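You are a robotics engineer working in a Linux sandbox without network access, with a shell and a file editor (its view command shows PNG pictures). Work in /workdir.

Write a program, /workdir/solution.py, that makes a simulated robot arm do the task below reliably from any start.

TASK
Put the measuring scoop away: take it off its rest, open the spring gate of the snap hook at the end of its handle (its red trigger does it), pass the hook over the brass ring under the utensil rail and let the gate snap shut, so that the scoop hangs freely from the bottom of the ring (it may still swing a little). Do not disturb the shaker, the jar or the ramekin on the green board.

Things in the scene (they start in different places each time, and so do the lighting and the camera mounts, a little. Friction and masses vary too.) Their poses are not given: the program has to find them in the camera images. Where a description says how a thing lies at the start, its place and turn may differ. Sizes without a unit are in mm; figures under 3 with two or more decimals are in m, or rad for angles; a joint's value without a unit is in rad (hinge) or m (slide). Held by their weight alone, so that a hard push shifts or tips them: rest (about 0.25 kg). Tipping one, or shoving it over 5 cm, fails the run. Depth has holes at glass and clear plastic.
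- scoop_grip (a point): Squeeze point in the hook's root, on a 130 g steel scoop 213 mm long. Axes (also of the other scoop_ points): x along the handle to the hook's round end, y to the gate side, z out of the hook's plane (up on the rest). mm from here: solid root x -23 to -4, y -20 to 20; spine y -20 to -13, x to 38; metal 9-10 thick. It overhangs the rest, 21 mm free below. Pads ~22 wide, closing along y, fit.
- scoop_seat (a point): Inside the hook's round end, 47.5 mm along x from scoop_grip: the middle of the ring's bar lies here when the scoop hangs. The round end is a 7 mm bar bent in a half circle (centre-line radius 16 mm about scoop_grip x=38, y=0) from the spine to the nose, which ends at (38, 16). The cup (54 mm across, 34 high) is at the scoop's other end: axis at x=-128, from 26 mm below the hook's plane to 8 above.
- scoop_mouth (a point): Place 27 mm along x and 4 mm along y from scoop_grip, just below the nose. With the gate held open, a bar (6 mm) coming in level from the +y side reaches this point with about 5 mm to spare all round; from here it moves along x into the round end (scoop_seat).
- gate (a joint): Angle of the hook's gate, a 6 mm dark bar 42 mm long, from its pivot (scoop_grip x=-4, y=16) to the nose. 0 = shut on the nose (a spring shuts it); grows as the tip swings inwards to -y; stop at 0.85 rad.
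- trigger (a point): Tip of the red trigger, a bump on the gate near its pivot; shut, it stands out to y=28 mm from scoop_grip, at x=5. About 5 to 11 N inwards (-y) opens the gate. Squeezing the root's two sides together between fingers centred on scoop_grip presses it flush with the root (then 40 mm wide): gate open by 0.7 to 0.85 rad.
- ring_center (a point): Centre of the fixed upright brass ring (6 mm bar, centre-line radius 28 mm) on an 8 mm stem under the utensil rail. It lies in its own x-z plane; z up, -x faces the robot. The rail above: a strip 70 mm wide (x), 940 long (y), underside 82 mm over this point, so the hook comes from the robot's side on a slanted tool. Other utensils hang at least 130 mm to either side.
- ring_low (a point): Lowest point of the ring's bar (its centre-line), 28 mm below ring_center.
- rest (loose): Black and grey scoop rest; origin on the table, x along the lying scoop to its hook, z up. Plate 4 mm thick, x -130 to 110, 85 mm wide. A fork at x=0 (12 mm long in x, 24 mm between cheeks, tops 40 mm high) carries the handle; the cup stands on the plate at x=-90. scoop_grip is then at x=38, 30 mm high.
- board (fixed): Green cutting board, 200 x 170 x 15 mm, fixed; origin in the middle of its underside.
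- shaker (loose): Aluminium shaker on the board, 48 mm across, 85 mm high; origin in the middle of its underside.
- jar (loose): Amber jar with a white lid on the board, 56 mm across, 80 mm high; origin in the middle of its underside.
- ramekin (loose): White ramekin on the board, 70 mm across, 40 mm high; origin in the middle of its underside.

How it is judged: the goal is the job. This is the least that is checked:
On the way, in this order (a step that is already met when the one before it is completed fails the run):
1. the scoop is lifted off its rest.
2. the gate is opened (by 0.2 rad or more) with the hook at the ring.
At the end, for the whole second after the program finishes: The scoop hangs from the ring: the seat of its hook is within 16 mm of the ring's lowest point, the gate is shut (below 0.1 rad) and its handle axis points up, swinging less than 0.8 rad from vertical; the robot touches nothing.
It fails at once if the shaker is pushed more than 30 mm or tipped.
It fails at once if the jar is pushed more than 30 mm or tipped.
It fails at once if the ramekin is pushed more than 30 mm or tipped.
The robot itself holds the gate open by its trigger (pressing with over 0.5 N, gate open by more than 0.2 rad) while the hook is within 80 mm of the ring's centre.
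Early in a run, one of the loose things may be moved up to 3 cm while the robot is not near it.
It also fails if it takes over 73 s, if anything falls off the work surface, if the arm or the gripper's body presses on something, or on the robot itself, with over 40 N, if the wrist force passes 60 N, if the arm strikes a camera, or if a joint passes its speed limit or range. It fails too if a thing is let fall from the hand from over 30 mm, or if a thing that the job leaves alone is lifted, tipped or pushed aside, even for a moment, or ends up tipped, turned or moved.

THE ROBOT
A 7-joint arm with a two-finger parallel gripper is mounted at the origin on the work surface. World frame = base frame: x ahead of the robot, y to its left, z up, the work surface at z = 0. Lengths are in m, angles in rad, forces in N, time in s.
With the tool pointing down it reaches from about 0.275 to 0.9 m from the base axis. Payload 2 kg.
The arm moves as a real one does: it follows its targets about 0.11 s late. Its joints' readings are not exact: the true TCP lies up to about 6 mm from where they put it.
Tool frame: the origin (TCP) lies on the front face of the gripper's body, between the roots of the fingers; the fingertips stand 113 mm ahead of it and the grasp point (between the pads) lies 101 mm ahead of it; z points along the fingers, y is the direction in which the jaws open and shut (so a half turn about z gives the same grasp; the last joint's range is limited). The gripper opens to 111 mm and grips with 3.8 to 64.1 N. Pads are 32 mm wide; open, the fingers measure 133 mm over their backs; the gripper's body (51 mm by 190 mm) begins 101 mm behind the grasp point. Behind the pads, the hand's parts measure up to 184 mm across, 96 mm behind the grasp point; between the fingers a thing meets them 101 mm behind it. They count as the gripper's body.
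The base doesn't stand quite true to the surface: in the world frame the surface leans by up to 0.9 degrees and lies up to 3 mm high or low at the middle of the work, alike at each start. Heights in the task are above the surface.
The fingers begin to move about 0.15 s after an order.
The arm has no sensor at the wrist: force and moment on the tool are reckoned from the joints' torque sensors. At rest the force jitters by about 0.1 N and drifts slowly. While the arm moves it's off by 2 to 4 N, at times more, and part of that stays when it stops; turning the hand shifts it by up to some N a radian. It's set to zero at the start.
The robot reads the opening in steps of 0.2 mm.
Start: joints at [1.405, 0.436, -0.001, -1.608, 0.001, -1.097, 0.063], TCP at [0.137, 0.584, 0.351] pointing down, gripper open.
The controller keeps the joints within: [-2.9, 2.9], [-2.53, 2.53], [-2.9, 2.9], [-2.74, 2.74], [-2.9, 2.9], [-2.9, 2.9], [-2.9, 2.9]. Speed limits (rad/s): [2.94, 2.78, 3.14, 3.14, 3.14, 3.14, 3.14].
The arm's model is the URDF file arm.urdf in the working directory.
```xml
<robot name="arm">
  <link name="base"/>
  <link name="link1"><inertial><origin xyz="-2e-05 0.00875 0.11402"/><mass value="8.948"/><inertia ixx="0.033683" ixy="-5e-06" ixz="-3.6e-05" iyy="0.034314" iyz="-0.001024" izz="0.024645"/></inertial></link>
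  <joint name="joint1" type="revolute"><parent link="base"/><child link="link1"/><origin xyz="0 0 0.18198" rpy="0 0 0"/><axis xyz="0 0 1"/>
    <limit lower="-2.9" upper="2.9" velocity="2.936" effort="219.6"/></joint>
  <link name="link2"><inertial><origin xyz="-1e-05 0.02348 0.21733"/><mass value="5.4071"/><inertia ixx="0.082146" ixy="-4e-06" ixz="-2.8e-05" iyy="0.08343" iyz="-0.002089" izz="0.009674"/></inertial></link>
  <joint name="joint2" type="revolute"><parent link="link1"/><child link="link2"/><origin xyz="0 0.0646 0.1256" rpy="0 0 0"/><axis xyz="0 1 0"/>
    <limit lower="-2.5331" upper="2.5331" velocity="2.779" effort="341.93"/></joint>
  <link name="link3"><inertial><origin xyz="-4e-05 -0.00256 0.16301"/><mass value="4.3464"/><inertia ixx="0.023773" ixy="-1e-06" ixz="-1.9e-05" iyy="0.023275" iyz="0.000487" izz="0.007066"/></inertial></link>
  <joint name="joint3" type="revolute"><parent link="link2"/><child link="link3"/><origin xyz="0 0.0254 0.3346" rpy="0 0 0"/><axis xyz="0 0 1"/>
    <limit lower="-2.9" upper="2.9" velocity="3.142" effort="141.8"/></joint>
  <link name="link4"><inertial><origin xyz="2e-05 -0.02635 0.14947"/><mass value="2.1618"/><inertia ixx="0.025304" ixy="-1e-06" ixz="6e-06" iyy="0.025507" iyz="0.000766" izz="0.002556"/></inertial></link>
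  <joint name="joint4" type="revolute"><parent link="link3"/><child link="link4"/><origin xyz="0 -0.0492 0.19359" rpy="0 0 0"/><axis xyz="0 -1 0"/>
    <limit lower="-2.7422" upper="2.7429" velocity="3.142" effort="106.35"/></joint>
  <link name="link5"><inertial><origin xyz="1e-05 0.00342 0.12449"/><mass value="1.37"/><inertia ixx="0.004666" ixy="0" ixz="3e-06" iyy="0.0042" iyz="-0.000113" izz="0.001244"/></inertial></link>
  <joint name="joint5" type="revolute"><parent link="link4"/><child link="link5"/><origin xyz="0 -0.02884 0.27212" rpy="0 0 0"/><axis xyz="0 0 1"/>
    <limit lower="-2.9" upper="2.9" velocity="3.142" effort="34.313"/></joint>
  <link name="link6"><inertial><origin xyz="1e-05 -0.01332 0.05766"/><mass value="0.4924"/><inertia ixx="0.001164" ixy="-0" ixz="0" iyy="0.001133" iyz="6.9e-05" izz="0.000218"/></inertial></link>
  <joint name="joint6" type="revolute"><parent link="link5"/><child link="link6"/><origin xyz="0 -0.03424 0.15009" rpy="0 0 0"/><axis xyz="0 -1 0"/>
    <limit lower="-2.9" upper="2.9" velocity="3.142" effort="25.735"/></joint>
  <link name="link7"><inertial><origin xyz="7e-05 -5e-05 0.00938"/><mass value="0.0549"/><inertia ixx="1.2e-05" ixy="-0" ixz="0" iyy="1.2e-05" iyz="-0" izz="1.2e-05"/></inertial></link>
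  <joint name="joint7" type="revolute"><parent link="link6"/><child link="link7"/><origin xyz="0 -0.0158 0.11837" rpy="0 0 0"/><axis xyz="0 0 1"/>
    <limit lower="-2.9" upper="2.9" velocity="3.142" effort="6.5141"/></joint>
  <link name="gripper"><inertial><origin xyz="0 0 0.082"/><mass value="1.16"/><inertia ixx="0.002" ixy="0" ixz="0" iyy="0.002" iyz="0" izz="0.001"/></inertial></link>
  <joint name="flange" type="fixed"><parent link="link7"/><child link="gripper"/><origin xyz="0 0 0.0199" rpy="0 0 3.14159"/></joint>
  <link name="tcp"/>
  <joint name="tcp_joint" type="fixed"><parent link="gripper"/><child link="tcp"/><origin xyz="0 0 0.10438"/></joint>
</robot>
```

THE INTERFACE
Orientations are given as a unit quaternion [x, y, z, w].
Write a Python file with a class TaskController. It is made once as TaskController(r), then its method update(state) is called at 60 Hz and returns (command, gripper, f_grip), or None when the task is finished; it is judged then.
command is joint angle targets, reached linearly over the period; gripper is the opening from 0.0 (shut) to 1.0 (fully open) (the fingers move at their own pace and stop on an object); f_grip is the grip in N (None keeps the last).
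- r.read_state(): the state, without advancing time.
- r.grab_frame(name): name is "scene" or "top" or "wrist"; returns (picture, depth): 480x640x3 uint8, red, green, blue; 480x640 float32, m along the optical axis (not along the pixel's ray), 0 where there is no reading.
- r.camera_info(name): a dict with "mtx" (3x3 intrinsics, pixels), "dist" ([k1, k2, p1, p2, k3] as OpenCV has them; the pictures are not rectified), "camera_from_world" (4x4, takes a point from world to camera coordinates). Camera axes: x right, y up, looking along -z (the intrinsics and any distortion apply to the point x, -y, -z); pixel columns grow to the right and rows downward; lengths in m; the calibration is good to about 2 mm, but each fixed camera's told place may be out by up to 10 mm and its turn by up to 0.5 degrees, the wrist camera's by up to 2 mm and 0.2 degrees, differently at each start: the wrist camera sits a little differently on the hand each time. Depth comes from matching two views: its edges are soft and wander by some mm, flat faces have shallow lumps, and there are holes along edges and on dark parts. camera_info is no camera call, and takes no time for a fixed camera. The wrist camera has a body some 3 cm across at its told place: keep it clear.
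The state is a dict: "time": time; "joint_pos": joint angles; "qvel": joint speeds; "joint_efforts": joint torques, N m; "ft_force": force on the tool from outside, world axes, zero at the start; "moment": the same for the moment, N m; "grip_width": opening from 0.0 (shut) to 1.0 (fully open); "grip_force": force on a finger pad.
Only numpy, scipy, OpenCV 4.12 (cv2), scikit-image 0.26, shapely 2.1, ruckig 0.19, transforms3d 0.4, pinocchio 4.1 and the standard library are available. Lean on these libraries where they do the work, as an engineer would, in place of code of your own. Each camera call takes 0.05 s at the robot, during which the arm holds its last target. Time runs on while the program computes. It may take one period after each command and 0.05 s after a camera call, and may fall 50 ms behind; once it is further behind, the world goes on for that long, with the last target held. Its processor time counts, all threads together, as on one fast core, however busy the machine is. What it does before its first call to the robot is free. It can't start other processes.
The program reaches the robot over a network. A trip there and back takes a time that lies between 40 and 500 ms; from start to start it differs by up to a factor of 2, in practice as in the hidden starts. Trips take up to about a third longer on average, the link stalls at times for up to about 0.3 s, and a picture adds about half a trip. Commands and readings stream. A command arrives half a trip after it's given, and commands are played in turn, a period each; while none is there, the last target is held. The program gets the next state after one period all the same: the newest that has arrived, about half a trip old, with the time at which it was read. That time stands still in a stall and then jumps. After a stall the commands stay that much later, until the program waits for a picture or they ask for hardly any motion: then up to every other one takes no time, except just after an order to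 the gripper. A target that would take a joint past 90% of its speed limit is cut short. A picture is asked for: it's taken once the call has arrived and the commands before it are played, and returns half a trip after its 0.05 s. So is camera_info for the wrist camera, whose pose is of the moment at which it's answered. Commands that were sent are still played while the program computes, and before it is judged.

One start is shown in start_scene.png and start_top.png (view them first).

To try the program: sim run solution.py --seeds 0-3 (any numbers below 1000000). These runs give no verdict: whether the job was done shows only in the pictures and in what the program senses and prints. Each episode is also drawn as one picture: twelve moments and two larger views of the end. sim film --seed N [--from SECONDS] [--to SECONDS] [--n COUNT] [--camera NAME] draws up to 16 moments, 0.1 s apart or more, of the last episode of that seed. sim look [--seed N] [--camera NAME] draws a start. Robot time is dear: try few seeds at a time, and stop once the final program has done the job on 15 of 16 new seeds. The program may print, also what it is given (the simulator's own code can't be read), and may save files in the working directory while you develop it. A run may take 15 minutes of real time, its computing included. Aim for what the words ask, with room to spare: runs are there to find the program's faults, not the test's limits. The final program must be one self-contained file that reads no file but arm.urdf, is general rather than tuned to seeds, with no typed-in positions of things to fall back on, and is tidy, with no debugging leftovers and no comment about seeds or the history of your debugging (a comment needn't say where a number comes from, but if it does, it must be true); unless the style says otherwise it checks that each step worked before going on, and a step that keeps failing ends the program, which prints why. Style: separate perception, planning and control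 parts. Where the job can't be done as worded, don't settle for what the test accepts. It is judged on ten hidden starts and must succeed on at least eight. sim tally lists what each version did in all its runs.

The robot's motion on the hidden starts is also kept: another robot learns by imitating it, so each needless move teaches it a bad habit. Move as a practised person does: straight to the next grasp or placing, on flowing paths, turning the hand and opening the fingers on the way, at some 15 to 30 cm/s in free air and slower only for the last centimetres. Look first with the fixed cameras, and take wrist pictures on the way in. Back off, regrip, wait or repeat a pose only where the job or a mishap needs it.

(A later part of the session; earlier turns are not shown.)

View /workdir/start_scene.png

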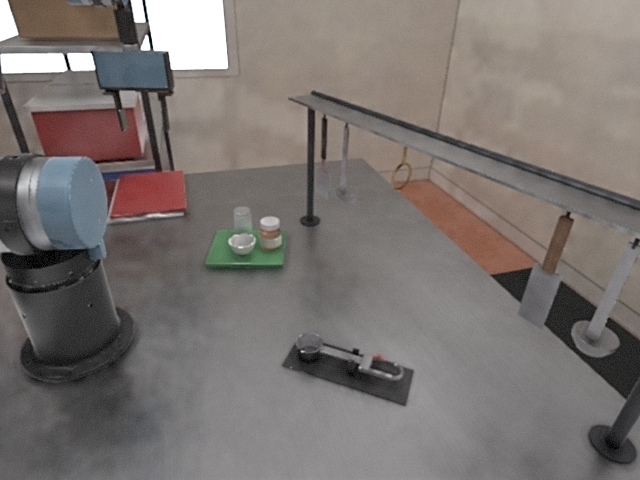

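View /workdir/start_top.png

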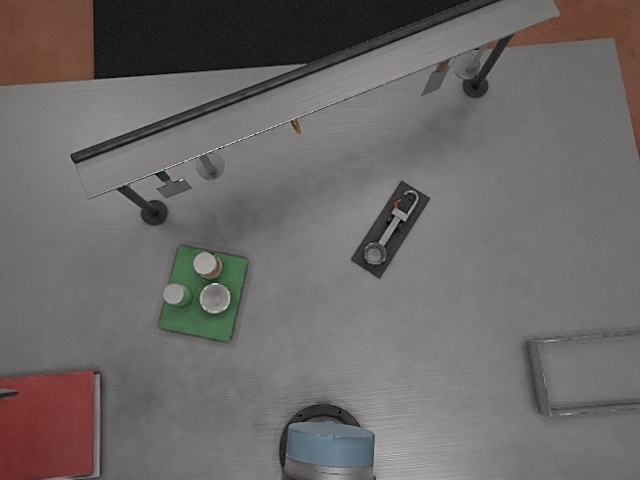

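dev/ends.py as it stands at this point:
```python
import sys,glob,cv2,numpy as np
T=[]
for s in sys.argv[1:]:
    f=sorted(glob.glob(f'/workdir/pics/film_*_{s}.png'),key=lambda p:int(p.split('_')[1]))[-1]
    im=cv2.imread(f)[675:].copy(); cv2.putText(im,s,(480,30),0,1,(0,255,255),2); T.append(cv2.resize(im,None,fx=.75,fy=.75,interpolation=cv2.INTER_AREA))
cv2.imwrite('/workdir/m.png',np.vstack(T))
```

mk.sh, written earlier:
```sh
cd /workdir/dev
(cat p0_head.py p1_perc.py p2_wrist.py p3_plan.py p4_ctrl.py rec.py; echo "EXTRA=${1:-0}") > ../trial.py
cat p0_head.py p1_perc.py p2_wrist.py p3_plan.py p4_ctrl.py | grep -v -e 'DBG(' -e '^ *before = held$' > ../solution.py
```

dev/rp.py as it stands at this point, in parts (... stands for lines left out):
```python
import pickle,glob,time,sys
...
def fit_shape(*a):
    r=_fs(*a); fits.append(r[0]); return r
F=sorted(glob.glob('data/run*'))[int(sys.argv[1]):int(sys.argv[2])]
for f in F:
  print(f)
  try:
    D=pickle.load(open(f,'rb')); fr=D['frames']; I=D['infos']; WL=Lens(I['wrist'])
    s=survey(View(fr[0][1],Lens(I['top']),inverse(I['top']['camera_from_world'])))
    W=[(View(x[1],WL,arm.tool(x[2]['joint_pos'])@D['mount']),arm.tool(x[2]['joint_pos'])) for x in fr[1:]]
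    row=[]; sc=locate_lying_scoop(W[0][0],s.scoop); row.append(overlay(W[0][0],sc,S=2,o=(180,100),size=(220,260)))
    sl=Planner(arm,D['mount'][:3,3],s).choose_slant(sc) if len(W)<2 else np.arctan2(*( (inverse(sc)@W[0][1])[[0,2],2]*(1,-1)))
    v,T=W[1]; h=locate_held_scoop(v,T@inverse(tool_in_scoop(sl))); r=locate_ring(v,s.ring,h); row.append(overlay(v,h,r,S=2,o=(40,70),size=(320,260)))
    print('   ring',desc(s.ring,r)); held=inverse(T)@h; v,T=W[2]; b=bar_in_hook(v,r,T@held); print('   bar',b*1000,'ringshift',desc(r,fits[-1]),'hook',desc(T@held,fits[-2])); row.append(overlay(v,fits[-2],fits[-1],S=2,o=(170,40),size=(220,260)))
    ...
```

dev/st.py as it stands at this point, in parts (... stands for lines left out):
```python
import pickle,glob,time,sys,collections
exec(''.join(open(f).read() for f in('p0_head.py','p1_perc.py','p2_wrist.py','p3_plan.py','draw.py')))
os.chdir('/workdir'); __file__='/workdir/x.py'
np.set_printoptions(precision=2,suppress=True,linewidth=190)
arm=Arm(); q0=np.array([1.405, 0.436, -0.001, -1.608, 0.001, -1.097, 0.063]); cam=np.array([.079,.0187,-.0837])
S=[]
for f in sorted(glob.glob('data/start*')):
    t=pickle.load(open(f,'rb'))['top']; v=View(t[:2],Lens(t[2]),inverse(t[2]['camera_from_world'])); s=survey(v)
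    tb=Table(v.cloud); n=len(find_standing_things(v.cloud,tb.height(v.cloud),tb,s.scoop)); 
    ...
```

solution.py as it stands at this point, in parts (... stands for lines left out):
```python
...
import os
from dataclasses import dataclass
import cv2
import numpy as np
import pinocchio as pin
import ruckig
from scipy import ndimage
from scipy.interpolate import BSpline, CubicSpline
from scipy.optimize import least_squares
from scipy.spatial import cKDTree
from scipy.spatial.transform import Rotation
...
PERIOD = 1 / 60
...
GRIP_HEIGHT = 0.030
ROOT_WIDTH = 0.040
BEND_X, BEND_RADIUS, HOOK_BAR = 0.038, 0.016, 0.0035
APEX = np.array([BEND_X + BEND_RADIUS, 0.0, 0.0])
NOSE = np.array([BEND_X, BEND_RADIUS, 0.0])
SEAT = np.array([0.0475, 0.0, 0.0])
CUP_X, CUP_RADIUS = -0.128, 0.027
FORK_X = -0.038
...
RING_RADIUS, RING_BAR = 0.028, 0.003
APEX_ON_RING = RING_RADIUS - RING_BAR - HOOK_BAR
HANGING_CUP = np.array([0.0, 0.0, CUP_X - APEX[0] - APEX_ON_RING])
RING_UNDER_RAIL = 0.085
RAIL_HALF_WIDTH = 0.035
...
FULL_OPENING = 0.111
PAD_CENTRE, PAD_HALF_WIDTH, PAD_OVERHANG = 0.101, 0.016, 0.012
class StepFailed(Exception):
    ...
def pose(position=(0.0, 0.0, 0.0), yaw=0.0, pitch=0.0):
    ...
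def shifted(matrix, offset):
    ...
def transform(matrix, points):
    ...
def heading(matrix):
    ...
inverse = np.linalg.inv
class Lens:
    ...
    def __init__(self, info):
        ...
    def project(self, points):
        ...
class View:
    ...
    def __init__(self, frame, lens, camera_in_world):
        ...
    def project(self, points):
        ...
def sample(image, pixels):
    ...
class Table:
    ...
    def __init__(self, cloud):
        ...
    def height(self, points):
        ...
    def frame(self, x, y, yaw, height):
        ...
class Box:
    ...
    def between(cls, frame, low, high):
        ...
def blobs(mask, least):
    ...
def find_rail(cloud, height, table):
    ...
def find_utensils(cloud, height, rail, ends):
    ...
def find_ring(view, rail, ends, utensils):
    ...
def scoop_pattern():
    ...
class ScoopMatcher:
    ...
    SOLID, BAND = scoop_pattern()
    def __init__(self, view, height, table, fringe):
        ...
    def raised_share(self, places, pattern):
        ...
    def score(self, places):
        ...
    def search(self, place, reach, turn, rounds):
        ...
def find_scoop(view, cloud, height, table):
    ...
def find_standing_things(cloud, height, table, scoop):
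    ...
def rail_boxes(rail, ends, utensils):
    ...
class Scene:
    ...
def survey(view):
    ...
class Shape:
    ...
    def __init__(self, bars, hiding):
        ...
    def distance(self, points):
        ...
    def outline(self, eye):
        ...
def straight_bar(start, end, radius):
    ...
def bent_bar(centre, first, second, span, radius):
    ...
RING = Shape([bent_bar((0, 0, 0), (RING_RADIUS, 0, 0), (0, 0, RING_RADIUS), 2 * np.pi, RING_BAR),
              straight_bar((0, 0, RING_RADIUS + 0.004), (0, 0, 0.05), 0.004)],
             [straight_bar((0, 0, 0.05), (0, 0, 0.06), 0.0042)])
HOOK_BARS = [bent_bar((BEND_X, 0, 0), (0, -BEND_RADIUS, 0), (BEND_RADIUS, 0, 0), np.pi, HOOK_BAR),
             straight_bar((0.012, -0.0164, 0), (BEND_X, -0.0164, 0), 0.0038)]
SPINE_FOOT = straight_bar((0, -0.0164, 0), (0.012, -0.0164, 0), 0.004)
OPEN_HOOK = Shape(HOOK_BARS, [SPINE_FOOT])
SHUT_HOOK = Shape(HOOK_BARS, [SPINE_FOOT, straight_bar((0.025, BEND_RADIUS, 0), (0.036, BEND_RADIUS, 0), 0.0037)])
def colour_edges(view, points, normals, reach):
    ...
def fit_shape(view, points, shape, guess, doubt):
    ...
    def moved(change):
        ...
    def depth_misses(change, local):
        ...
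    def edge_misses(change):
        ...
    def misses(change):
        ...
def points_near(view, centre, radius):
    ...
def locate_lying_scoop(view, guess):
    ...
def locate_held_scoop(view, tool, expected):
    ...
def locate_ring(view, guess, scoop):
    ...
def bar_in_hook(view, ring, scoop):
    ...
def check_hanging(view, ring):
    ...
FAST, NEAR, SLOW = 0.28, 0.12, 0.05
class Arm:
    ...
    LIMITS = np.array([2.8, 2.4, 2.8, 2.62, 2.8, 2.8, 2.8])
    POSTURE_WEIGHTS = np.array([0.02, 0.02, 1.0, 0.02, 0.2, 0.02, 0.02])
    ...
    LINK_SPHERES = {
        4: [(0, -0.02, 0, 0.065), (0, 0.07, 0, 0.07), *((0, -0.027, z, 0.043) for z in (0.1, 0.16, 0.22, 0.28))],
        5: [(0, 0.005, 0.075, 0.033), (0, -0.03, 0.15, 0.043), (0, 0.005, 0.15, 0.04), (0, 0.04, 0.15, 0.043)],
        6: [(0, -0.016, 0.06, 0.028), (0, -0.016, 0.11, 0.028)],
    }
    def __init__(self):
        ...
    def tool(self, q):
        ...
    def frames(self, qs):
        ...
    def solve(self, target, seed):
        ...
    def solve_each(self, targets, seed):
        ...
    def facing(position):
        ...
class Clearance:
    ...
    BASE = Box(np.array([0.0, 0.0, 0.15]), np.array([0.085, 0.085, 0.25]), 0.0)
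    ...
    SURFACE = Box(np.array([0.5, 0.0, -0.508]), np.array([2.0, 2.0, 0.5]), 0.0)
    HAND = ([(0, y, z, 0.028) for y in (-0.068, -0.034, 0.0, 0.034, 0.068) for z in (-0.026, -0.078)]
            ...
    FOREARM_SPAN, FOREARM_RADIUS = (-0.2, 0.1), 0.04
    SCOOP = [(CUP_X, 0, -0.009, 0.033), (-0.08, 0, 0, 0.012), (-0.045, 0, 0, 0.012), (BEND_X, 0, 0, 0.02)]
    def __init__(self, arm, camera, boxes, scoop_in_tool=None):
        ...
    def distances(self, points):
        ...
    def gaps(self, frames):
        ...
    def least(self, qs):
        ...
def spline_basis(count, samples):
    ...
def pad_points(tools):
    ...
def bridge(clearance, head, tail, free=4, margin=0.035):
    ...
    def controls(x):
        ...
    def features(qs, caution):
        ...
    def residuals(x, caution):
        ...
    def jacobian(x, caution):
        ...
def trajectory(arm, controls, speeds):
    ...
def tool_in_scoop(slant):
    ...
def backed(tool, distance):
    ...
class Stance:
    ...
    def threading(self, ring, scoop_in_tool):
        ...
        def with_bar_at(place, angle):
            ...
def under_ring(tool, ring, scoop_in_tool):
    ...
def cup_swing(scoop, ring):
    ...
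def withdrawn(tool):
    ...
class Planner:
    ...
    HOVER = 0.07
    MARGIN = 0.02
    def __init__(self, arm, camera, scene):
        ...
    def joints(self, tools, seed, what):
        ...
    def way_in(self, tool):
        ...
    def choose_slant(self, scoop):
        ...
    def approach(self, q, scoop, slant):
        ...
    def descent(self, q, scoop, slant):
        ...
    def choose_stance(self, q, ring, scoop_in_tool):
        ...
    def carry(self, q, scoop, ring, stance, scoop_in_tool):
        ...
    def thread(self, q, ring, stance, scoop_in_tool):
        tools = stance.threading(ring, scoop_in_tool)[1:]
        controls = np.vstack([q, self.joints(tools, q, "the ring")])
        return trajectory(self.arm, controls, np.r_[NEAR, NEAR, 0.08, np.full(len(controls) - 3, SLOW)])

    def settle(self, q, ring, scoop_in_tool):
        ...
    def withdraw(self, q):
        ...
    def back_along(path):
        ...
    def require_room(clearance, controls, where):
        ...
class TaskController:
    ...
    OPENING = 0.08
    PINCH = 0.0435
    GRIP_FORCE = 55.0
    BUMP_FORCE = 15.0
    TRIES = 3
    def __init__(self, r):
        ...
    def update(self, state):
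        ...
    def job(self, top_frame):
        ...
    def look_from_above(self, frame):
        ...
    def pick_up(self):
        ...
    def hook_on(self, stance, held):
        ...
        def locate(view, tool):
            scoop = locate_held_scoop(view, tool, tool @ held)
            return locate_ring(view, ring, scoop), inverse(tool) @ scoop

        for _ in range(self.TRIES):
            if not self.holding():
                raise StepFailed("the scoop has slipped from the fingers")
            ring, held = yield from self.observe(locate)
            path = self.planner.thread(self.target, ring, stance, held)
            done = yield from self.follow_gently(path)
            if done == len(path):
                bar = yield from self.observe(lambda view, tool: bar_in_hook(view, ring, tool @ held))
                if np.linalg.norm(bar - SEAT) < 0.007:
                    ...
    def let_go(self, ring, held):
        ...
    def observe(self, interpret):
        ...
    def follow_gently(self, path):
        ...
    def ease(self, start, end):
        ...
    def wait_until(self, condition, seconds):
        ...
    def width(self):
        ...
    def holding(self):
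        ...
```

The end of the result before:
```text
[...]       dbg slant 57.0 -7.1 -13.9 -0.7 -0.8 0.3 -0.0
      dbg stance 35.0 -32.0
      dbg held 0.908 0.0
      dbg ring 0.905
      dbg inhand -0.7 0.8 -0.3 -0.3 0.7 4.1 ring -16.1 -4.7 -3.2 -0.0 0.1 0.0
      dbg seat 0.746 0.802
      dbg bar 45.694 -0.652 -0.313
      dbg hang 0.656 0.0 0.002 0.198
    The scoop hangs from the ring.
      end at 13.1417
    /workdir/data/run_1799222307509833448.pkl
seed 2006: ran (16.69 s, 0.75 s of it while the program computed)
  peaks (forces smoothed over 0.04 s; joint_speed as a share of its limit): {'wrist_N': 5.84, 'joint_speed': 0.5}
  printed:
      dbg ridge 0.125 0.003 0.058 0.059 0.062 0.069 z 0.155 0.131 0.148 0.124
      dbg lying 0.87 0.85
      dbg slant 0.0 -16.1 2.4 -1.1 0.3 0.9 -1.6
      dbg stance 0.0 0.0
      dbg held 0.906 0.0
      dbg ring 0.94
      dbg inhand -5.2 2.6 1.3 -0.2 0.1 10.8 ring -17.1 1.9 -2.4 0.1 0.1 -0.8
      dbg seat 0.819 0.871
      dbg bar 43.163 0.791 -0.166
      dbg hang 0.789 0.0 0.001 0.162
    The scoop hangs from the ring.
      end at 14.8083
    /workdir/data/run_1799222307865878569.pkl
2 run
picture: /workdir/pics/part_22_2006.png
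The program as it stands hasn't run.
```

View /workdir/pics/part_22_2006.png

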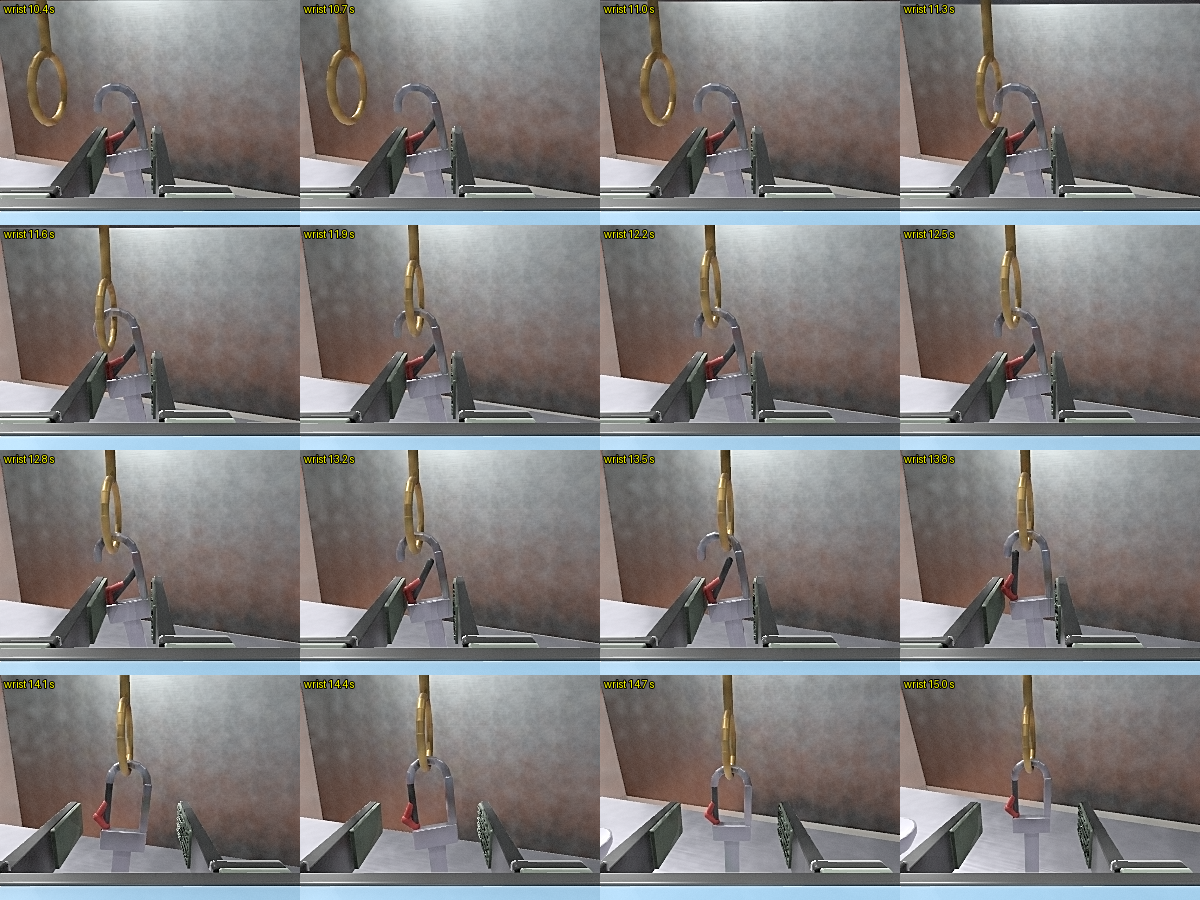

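```bash
cd /workdir/dev; export OMP_NUM_THREADS=1; sed -i 's/locate_held_scoop(v,T@inverse/locate_held_scoop(v,T,T@inverse/' rp.py; sed -i 's/held=inverse(T)@h; v,T=W\[2\];/held=inverse(T)@h; v,T=W[2]; B=transform(inverse(T@held)@r,RING.bars[RING.bars[:,2]<0,:3]); print("   by joints",B[np.argmin(abs(B[:,2]))]*1e3);/' rp.py; python3 rp.py -9 99 | grep -v dbg
```

```text
data/run_1799221501283469259.pkl
ERR IndexError('list index out of range')
data/run_1799221508164914803.pkl
ERR StepFailed('something stands under the ring, so the scoop cannot hang freely without pushing it')
data/run_1799221508180801557.pkl
   ring [-4.2 -7.2 -0.5 -0.4 -0.1 -0.3]
   by joints [46.5  0.2 -0.3]
   bar [45.5 -0.1  0.4] ringshift [ 0.   0.  -0.9 -0.2  0.   0.4] hook [ 0.1 -0.   0.1 -0.   0.   0.1]
data/run_1799221508648735684.pkl
   ring [-15.9  -4.6  -3.9  -0.1   0.1   0.1]
   by joints [45.3  0.1  0.1]
   bar [45.6 -0.8  0.2] ringshift [ 0.3 -0.8  0.   0.   0.  -0.3] hook [-0.1  0.1 -0.  -0.1 -0.2 -0. ]
data/run_1799221596760863261.pkl
   ring [-10.1   7.2  -6.2  -0.7  -0.1  -1.5]
   by joints [45.3  0.2  0.2]
   bar [46.6  2.1 -0.2] ringshift [-0.3  1.8  1.4  0.  -0.   0.5] hook [-0.1 -0.1  0.2 -0.  -0.2  0.1]
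data/run_1799221791929900075.pkl
   ring [-10.3   7.6  -4.2  -0.7   0.   -1.4]
   by joints [45.9  0.3 -0. ]
   bar [45.4  1.8  0. ] ringshift [-0.1  1.6 -0.5 -0.1 -0.   0.3] hook [-0.2 -0.1  0.  -0.   0.   0.2]
data/run_1799222163729008648.pkl
   ring [-17.1   1.8  -2.3   0.   -0.   -0.7]
   by joints [44.8 50.9 -0.1]
   bar [42.3 51.5  0.3] ringshift [ 0.2 -0.  -2.8  0.   0.1 -0.1] hook [-0.  -0.  -0.3 -0.   0.3  0.2]
the hook is not seen at the bottom of the ring
data/run_1799222307509833448.pkl
   ring [-16.1  -4.7  -3.2  -0.    0.1   0. ]
   by joints [45.9  0.3 -0.1]
   bar [45.2 -0.9  0.3] ringshift [ 0.3 -0.7 -0.8 -0.1  0.1 -0.2] hook [-0.1  0.  -0.  -0.1 -0.1  0. ]
data/run_1799222307865878569.pkl
   ring [-17.1   1.9  -2.4   0.1   0.1  -0.8]
   by joints [46.3  0.5  0.4]
   bar [43.2  0.8 -0.2] ringshift [-0.2 -0.1 -3.1 -0.1  0.  -0.2] hook [ 0.  -0.  -0.  -0.   0.1  0.2]
```

```bash
cd /workdir/dev; export OMP_NUM_THREADS=1; cat > t17.py <<'E'
import pickle,glob,time,sys
exec(''.join(open(f).read() for f in('p0_head.py','p1_perc.py','p2_wrist.py','p3_plan.py','draw.py')))
np.set_printoptions(precision=2,suppress=True,linewidth=190)
os.chdir('/workdir'); __file__='/workdir/x.py'; arm=Arm()
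for f in sorted(glob.glob('data/run*'))[-7:]:
  D=pickle.load(open(f,'rb')); fr=D['frames']; print(f)
  for x in fr[2:3]:
    st=x[2]; t=st['time']; P=pad_points(arm.tool(np.array(st['joint_pos'])))
    k=max(i for i,l in enumerate(D['log']) if l[0]['time']<t-1e-6)
    print('  t',round(t,3),'qvel',np.array(st['qvel']),'to target',(pad_points(arm.tool(D['log'][k][1]))-P)*1e3)
    for l in D['log'][k-2:k+12:2]: print('     ',round(l[0]['time']-t,3),(pad_points(arm.tool(np.array(l[0]['joint_pos'])))-P)*1e3)
E
python3 t17.py
```

```text
data/run_1799221508180801557.pkl
  t 9.65 qvel [-0.   -0.02 -0.   -0.   -0.    0.02  0.02] to target [ 0.05 -0.1   1.3 ]
      -0.3 [-1.92 -4.88 -7.82]
      -0.283 [-1.67 -4.23 -7.17]
      0.192 [0.11 0.27 1.4 ]
      0.233 [0.12 0.21 1.47]
      0.267 [0.13 0.16 1.53]
      0.283 [0.13 0.13 1.55]
      0.317 [0.13 0.09 1.6 ]
data/run_1799221508648735684.pkl
  t 8.925 qvel [ 0.01  0.    0.   -0.   -0.    0.01  0.  ] to target [ 0.1   0.08 -0.23]
      -0.425 [-12.46  -3.48 -17.02]
      -0.392 [ -9.88  -3.42 -13.66]
      0.1 [-0.02  0.38 -0.01]
      0.142 [-0.02  0.45 -0.02]
      0.167 [-0.02  0.48 -0.04]
      0.2 [-0.    0.51 -0.06]
      0.225 [ 0.01  0.54 -0.08]
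data/run_1799221596760863261.pkl
  t 10.475 qvel [-0.01  0.02  0.    0.    0.01 -0.   -0.  ] to target [ 0.13  0.16 -0.97]
      -0.392 [ -2.22  -7.47 -15.48]
      -0.308 [-0.91 -1.79 -7.83]
      0.133 [-0.1  -0.35 -1.12]
      0.183 [-0.06 -0.32 -1.22]
      0.217 [-0.04 -0.3  -1.24]
      0.25 [-0.02 -0.28 -1.26]
      0.283 [-0.01 -0.27 -1.27]
data/run_1799221791929900075.pkl
  t 9.992 qvel [-0.    0.   -0.    0.    0.01  0.   -0.  ] to target [ 0.11 -0.27 -0.71]
      -0.375 [-0.32 -0.1  -8.96]
      -0.342 [-0.04  0.7  -7.05]
      0.075 [ 0.01 -0.04 -0.06]
      0.108 [ 0.03 -0.04 -0.14]
      0.192 [ 0.07 -0.09 -0.37]
      0.225 [ 0.07 -0.11 -0.45]
      0.258 [ 0.08 -0.13 -0.52]
data/run_1799222163729008648.pkl
  t 10.267 qvel [-0.   -0.02  0.   -0.   -0.    0.02 -0.  ] to target [ 0.06 -0.34 -1.16]
      -0.4 [ -2.27 -17.23  -2.07]
      -0.367 [ -1.8  -12.62  -3.29]
      0.125 [ 0.09 -0.13  0.74]
      0.158 [ 0.14 -0.19  0.81]
      0.192 [ 0.19 -0.24  0.89]
      0.225 [ 0.22 -0.28  0.9 ]
      0.258 [ 0.23 -0.31  0.82]
data/run_1799222307509833448.pkl
  t 8.333 qvel [ 0.01 -0.    0.   -0.   -0.    0.01  0.01] to target [ 0.01  0.58 -0.28]
      -0.4 [-10.61  -7.09 -14.32]
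      -0.367 [ -8.34  -6.57 -12.28]
      0.15 [-0.02  0.7   0.17]
      0.183 [-0.02  0.76  0.18]
      0.217 [-0.03  0.79  0.19]
      0.25 [-0.03  0.8   0.2 ]
      0.275 [-0.03  0.81  0.2 ]
data/run_1799222307865878569.pkl
  t 10.3 qvel [-0.   -0.02 -0.    0.   -0.01  0.02 -0.  ] to target [ 0.05 -0.27 -1.15]
      -0.408 [ -2.59 -18.24  -2.38]
      -0.383 [ -2.2  -14.62  -3.32]
      0.125 [ 0.07 -0.09  0.71]
      0.158 [ 0.12 -0.14  0.78]
      0.192 [ 0.17 -0.18  0.85]
      0.225 [ 0.2  -0.22  0.87]
      0.25 [ 0.21 -0.24  0.83]
```

```bash
cd /workdir/dev; sed -i 's/np.linalg.norm(bar - SEAT) < 0.007/np.linalg.norm(bar - SEAT) < 0.009/' p4_ctrl.py; sed -i 's/np.r_\[NEAR, NEAR, 0.08, np.full(len(controls) - 3, SLOW)\]/np.r_[NEAR, 0.09, np.full(len(controls) - 2, SLOW)]/' p3_plan.py; sh mk.sh 0; grep -n -e "0.09, np.full" -e "SEAT) < 0.009" ../solution.py; cd ..; sim run solution.py --seeds 3000-3003 | grep -v drawn; python3 dev/ends.py 3000 3001 3002 3003; sim tally | tail -1
```

View /workdir/m.png

```text
866:        return trajectory(self.arm, controls, np.r_[NEAR, 0.09, np.full(len(controls) - 2, SLOW)])
982:                if np.linalg.norm(bar - SEAT) < 0.009:
seed 3000: ran (14.55 s, 0.76 s of it while the program computed)
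  peaks (forces smoothed over 0.04 s; joint_speed as a share of its limit): {'wrist_N': 5.85, 'joint_speed': 0.49}
  printed:
    The scoop hangs from the ring.
seed 3001: stopped at 4.78 s: the force at the wrist passed 60 N (4.78 s, 0.42 s of it while the program computed)
  peaks (forces smoothed over 0.04 s; joint_speed as a share of its limit): {'wrist_N': 62.65, 'joint_speed': 0.34}
seed 3002: ran (17.01 s, 0.77 s of it while the program computed)
  peaks (forces smoothed over 0.04 s; joint_speed as a share of its limit): {'wrist_N': 5.8, 'joint_speed': 0.47}
  printed:
    The scoop hangs from the ring.
seed 3003: ran (17.27 s, 0.68 s of it while the program computed)
  peaks (forces smoothed over 0.04 s; joint_speed as a share of its limit): {'wrist_N': 2.17, 'joint_speed': 0.49}
  printed:
    The scoop hangs from the ring.
4 run
version 13, solution.py as it stands: 4 runs, on seeds 3000-3003; peak wrist force 63 N, highest fall 0 mm, largest shift of a thing to be left alone 14 mm
```

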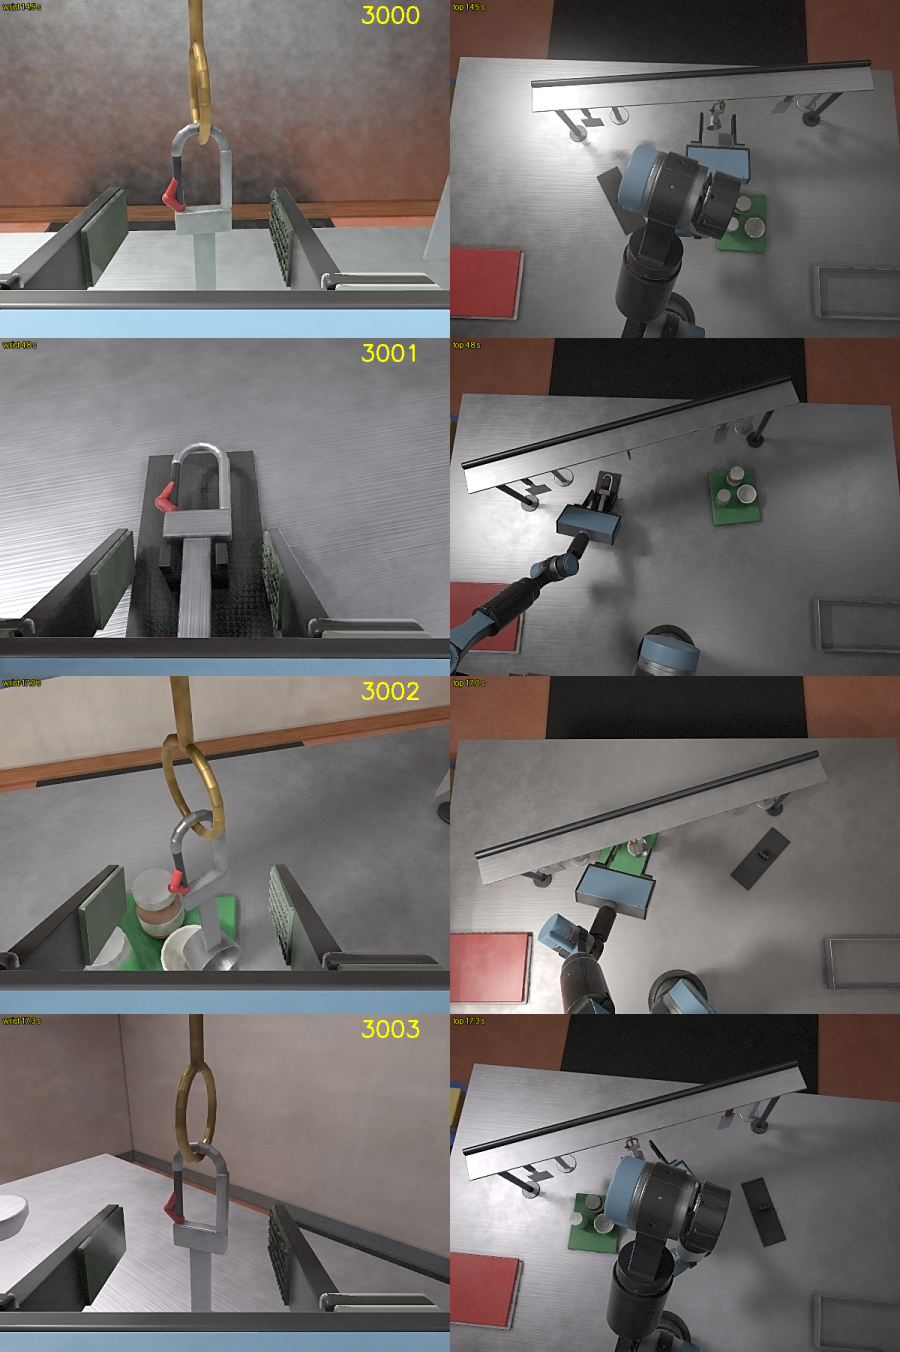

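```bash
cd /workdir; sim film --seed 3001 --camera scene --from 4.2 --to 4.78 --n 4; sim film --seed 3001 --camera wrist --from 3.6 --to 4.78 --n 9;  sim film --seed 3002 --camera scene --from 8 --to 17 --n 16; sim film --seed 3002 --camera wrist --from 8 --to 17 --n 16
```

```text
picture: /workdir/pics/part_23_3001.png
picture: /workdir/pics/part_24_3001.png
picture: /workdir/pics/part_25_3002.png
picture: /workdir/pics/part_26_3002.png
```

View /workdir/pics/part_23_3001.png

View /workdir/pics/part_24_3001.png

View /workdir/pics/part_25_3002.png

View /workdir/pics/part_26_3002.png

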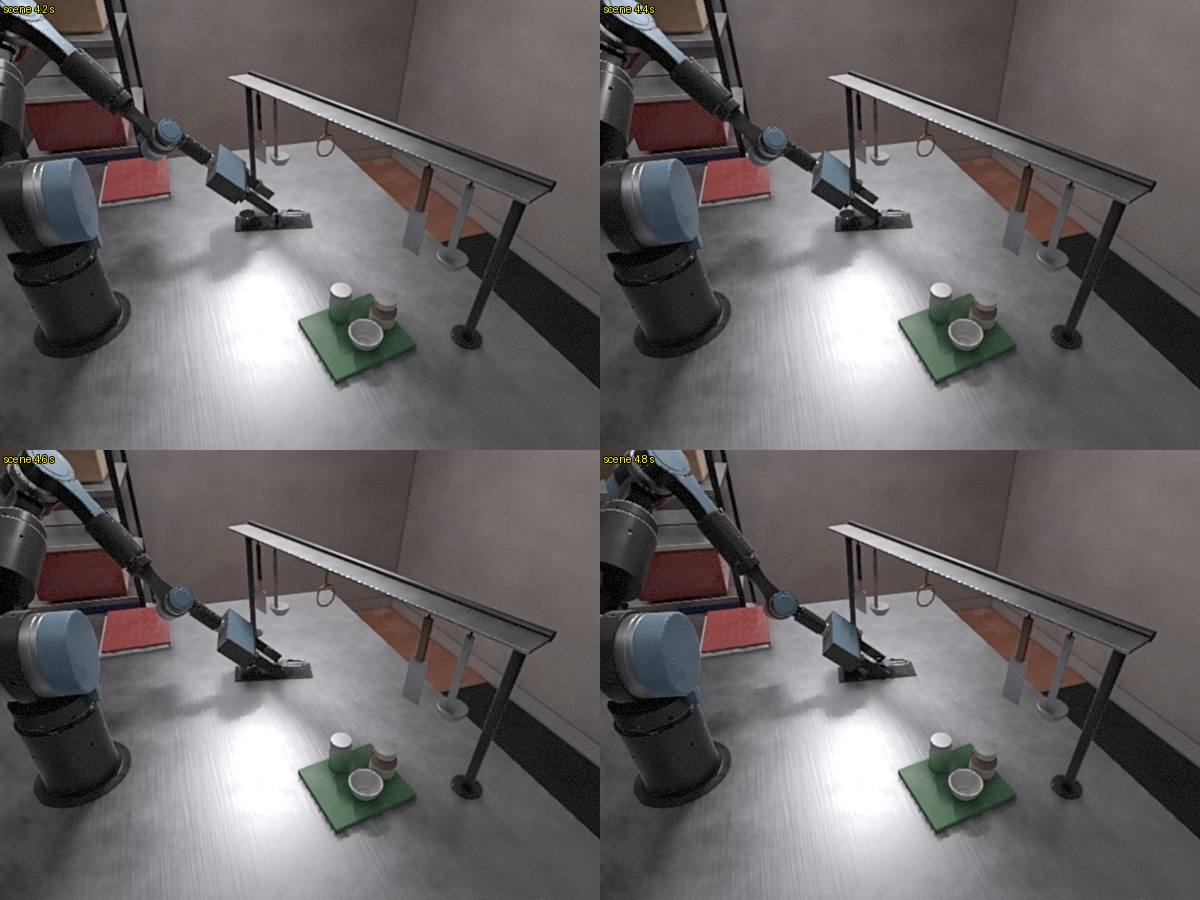

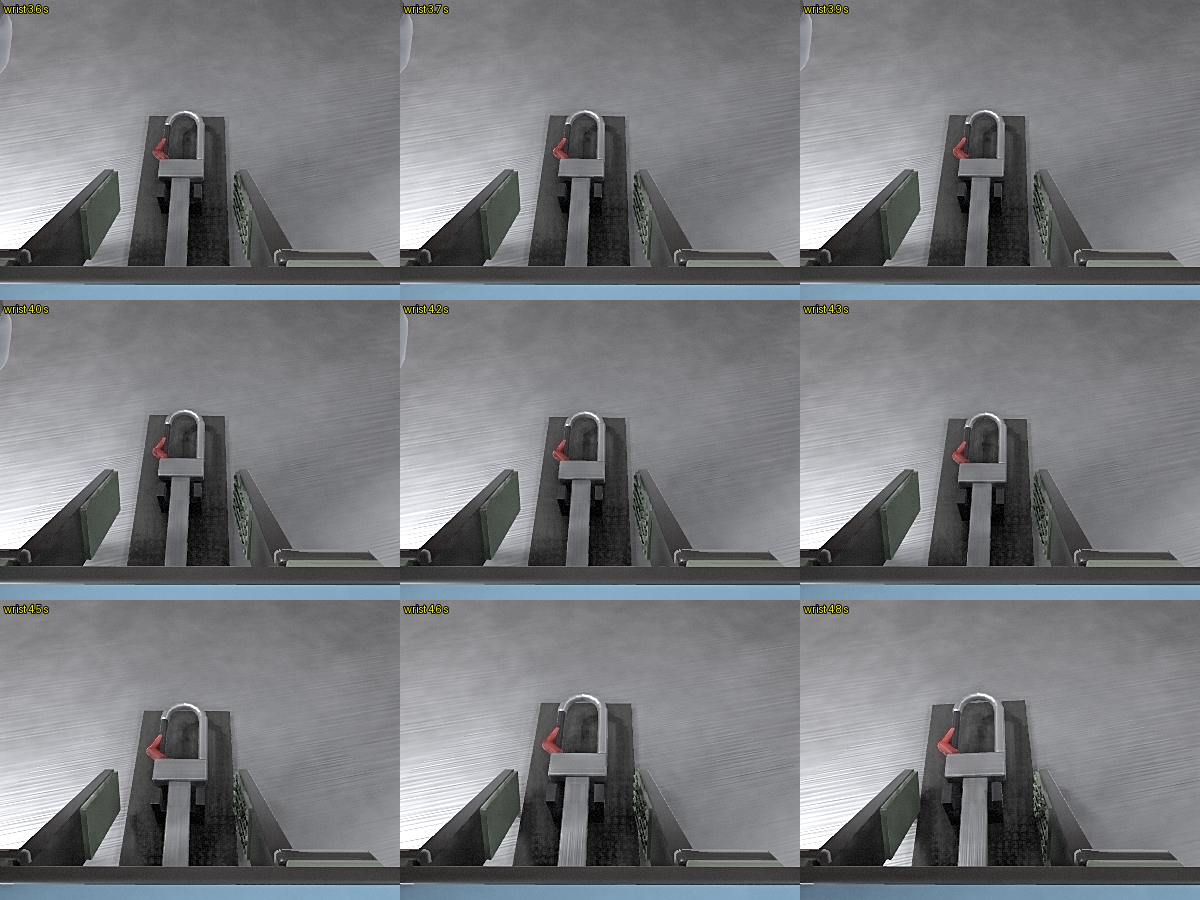

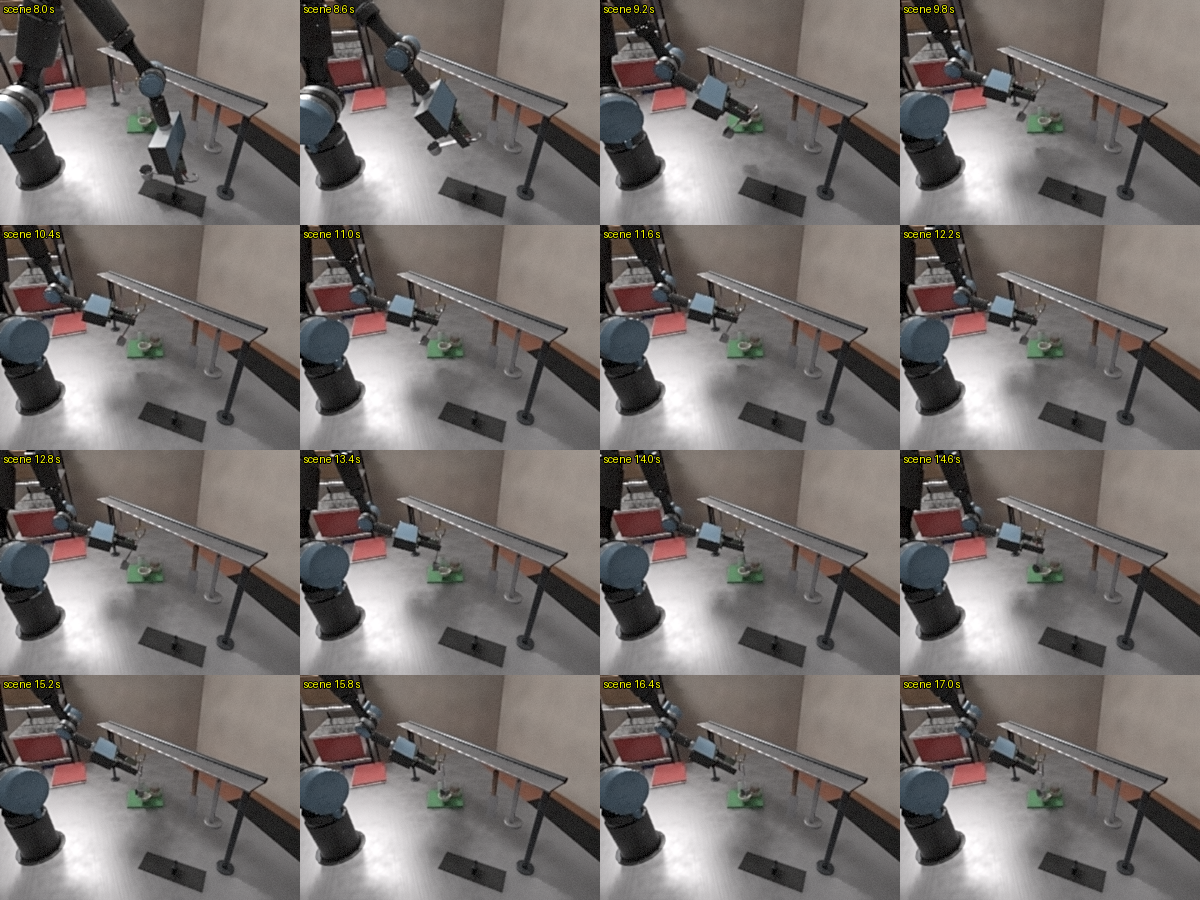

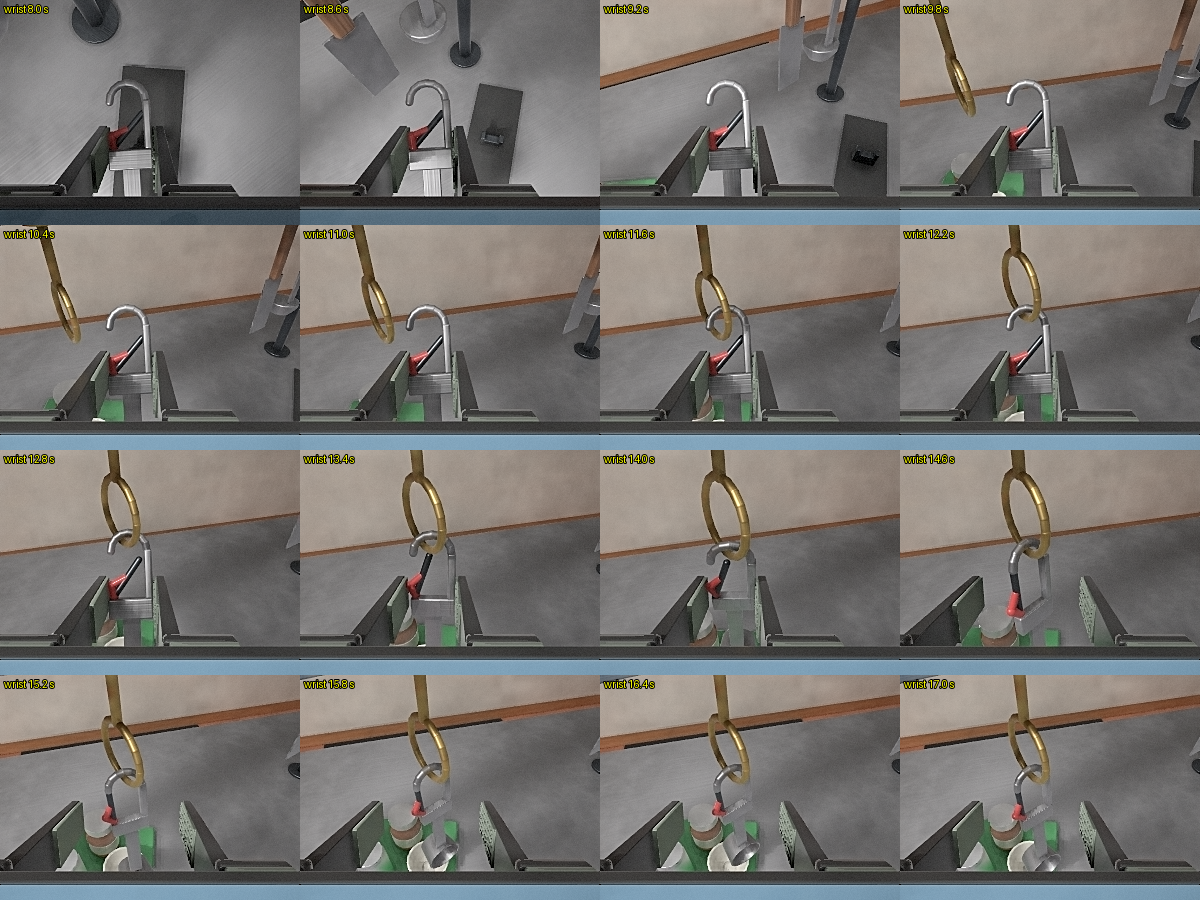

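```bash
cd /workdir/dev; cat >> rec.py <<'E'
_U=TaskController.update
def _upd(s,st):
    out=_U(s,st)
    if np.linalg.norm(st['ft_force'])>9 and not hasattr(s,'dumped') and s.extra is None and len(s.rec.frames)==2:
        s.dumped=1; pickle.dump(dict(frames=s.rec.frames,infos=s.rec.infos,log=s.log,mount=s.wrist_mount),open('/workdir/data/run_%d.pkl'%time.time_ns(),'wb')); s.extra=0; return None
    return out
TaskController.update=_upd
E
sh mk.sh 0; cd ..; sim run trial.py --seeds 3001; ls data | grep run | tail -2
```

```text
seed 3001: stopped at 4.68 s: the force at the wrist passed 60 N (4.68 s, 0.37 s of it while the program computed)
  peaks (forces smoothed over 0.04 s; joint_speed as a share of its limit): {'wrist_N': 60.7, 'joint_speed': 0.54}
  printed:
      dbg ridge 0.119 0.005 0.063 0.051 0.064 0.069 z 0.148 0.127 0.139 0.126
      dbg lying 0.875 0.714
      dbg slant 48.0 0.7 -0.0 -0.1 0.0 0.2 0.0
seed 3001 drawn, picture: /workdir/pics/film_64_3001.png
1 run
run_1799222307865878569.pkl
run_1799222396926068788.pkl
```

```bash
cd /workdir/dev; export OMP_NUM_THREADS=1; cat > t18.py <<'E'
import pickle,glob,time,sys
exec(''.join(open(f).read() for f in('p0_head.py','p1_perc.py','p2_wrist.py','p3_plan.py','draw.py')))
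np.set_printoptions(precision=2,suppress=True,linewidth=190)
os.chdir('/workdir'); __file__='/workdir/x.py'; arm=Arm()
D=pickle.load(open('data/run_1799222396926068788.pkl','rb')); fr=D['frames']; I=D['infos']; WL=Lens(I['wrist'])
s=survey(View(fr[0][1],Lens(I['top']),inverse(I['top']['camera_from_world'])))
T=arm.tool(fr[1][2]['joint_pos']); v=View(fr[1][1],WL,T@D['mount']); sc=locate_lying_scoop(v,s.scoop); print(sc,desc(s.scoop,sc))
cv2.imwrite('m.png',overlay(v,sc,S=2,o=(100,60),size=(400,400)))
P=Planner(arm,D['mount'][:3,3],s); print(np.degrees([P.choose_slant(s.scoop),P.choose_slant(sc)]))
for st,q,g in D['log'][-50::2]:
    Tt=inverse(sc)@arm.tool(q); Ts=inverse(sc)@arm.tool(np.array(st['joint_pos']))
    print(round(st['time'],2),q,'cmd',pad_points(Tt)*1e3,np.degrees(np.arctan2(Tt[0,2],-Tt[2,2])).round(),'is',pad_points(Ts)*1e3,np.round(st['ft_force'],1))
E
python3 t18.py
```

View /workdir/m.png

```text
    dbg ridge 0.119 0.005 0.063 0.051 0.064 0.069 z 0.148 0.127 0.139 0.126
    dbg lying 0.875 0.714
[[ 0.98  0.21  0.01  0.55]
 [-0.21  0.98  0.    0.24]
 [-0.01 -0.    1.    0.03]
 [ 0.    0.    0.    1.  ]] [ 0.7 -0.  -0.1  0.   0.2  0. ]
[48. 48.]
3.7 [ 1.56  1.13 -0.86 -2.16  0.38  0.16  1.01] cmd [-57.78   0.08  46.46] 48.0 is [-58.52   1.03  47.68] [ 0.2  5.  -1.7]
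3.73 [ 1.56  1.13 -0.86 -2.16  0.38  0.16  1.01] cmd [-57.38   0.12  46.04] 48.0 is [-58.53   1.05  47.61] [ 0.3  5.  -1.7]
3.77 [ 1.56  1.13 -0.85 -2.16  0.38  0.16  1.  ] cmd [-56.74   0.18  45.25] 48.0 is [-58.53   1.03  47.5 ] [ 0.3  5.2 -1.8]
3.79 [ 1.55  1.13 -0.85 -2.16  0.39  0.16  0.99] cmd [-55.87   0.27  43.96] 48.0 is [-58.53   1.01  47.45] [ 0.3  5.2 -2. ]
3.83 [ 1.55  1.13 -0.84 -2.16  0.4   0.17  0.98] cmd [-54.82   0.41  42.07] 48.0 is [-58.52   0.95  47.34] [ 0.   5.4 -2.2]
3.88 [ 1.54  1.12 -0.84 -2.15  0.41  0.17  0.96] cmd [-53.68   0.6   39.56] 48.0 is [-58.52   0.87  47.16] [ 0.1  5.3 -2.1]
3.92 [ 1.53  1.12 -0.83 -2.15  0.43  0.18  0.94] cmd [-52.49   0.83  36.47] 48.0 is [-58.51   0.81  47.03] [-0.4  5.5 -2.2]
3.95 [ 1.51  1.12 -0.81 -2.15  0.44  0.19  0.92] cmd [-51.29   1.12  32.8 ] 47.0 is [-58.48   0.79  46.91] [-0.4  5.5 -2.4]
3.98 [ 1.5   1.11 -0.8  -2.15  0.46  0.2   0.89] cmd [-50.08   1.48  28.6 ] 47.0 is [-58.42   0.77  46.8 ] [-0.2  5.7 -2.3]
4.01 [ 1.48  1.1  -0.78 -2.15  0.48  0.21  0.86] cmd [-48.88   1.91  23.95] 47.0 is [-58.3    0.76  46.64] [-0.4  5.9 -2.4]
4.05 [ 1.46  1.09 -0.76 -2.15  0.51  0.22  0.82] cmd [-47.71   2.42  19.  ] 46.0 is [-57.97   0.8   46.27] [-0.7  6.1 -2.7]
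4.07 [ 1.44  1.08 -0.74 -2.14  0.53  0.24  0.79] cmd [-46.56   3.02  13.89] 46.0 is [-57.76   0.85  46.01] [-0.8  6.2 -2.6]
4.08 [ 1.42  1.07 -0.71 -2.14  0.56  0.25  0.75] cmd [-45.44   3.69   8.77] 46.0 is [-57.63   0.86  45.84] [-0.5  6.3 -2.4]
4.11 [ 1.39  1.06 -0.69 -2.14  0.59  0.27  0.7 ] cmd [-44.34   4.45   3.77] 45.0 is [-56.99   0.98  44.86] [-0.7  6.6 -2.4]
4.17 [ 1.37  1.05 -0.66 -2.14  0.62  0.29  0.66] cmd [-43.23   5.26  -0.99] 45.0 is [-55.44   1.27  41.7 ] [-0.8  5.  -2.8]
4.22 [ 1.34  1.04 -0.63 -2.14  0.65  0.31  0.61] cmd [-42.09   6.12  -5.45] 45.0 is [-53.85   1.61  37.54] [-0.5  5.9 -2.3]
4.25 [ 1.31  1.02 -0.6  -2.14  0.68  0.33  0.56] cmd [-40.9    7.02  -9.52] 45.0 is [-52.72   1.87  34.06] [-0.   6.  -1.4]
4.28 [ 1.29  1.01 -0.56 -2.14  0.71  0.35  0.51] cmd [-39.64   7.92 -13.09] 45.0 is [-51.56   2.18  30.06] [-1.1  5.8 -1.6]
4.3 [ 1.26  0.99 -0.53 -2.14  0.75  0.37  0.46] cmd [-38.3    8.79 -16.08] 45.0 is [-50.98   2.34  27.88] [-0.6  5.3 -2.2]
4.33 [ 1.23  0.98 -0.5  -2.14  0.78  0.39  0.41] cmd [-36.88   9.57 -18.43] 45.0 is [-49.81   2.72  23.22] [ 0.3  4.9 -1. ]
4.38 [ 1.2   0.96 -0.46 -2.14  0.81  0.42  0.35] cmd [-35.38  10.25 -20.13] 45.0 is [-48.11   3.37  15.68] [-1.4  5.6 -2.8]
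4.39 [ 1.17  0.95 -0.43 -2.14  0.85  0.44  0.3 ] cmd [-33.79  10.78 -21.19] 45.0 is [-47.83   3.5   14.4 ] [-1.   6.  -2.7]
4.41 [ 1.13  0.93 -0.39 -2.14  0.88  0.46  0.25] cmd [-32.11  11.15 -21.63] 45.0 is [-47.27   3.75  11.8 ] [-0.7  6.  -2.2]
4.48 [ 1.1   0.91 -0.36 -2.14  0.91  0.49  0.2 ] cmd [-30.35  11.32 -21.47] 45.0 is [-44.75   5.06   0.41] [-0.3  6.  -2.8]
4.52 [ 1.07  0.9  -0.32 -2.14  0.95  0.51  0.14] cmd [-28.51  11.28 -20.74] 46.0 is [-43.61   5.76  -4.29] [ 0.6  4.3 -1.9]
```

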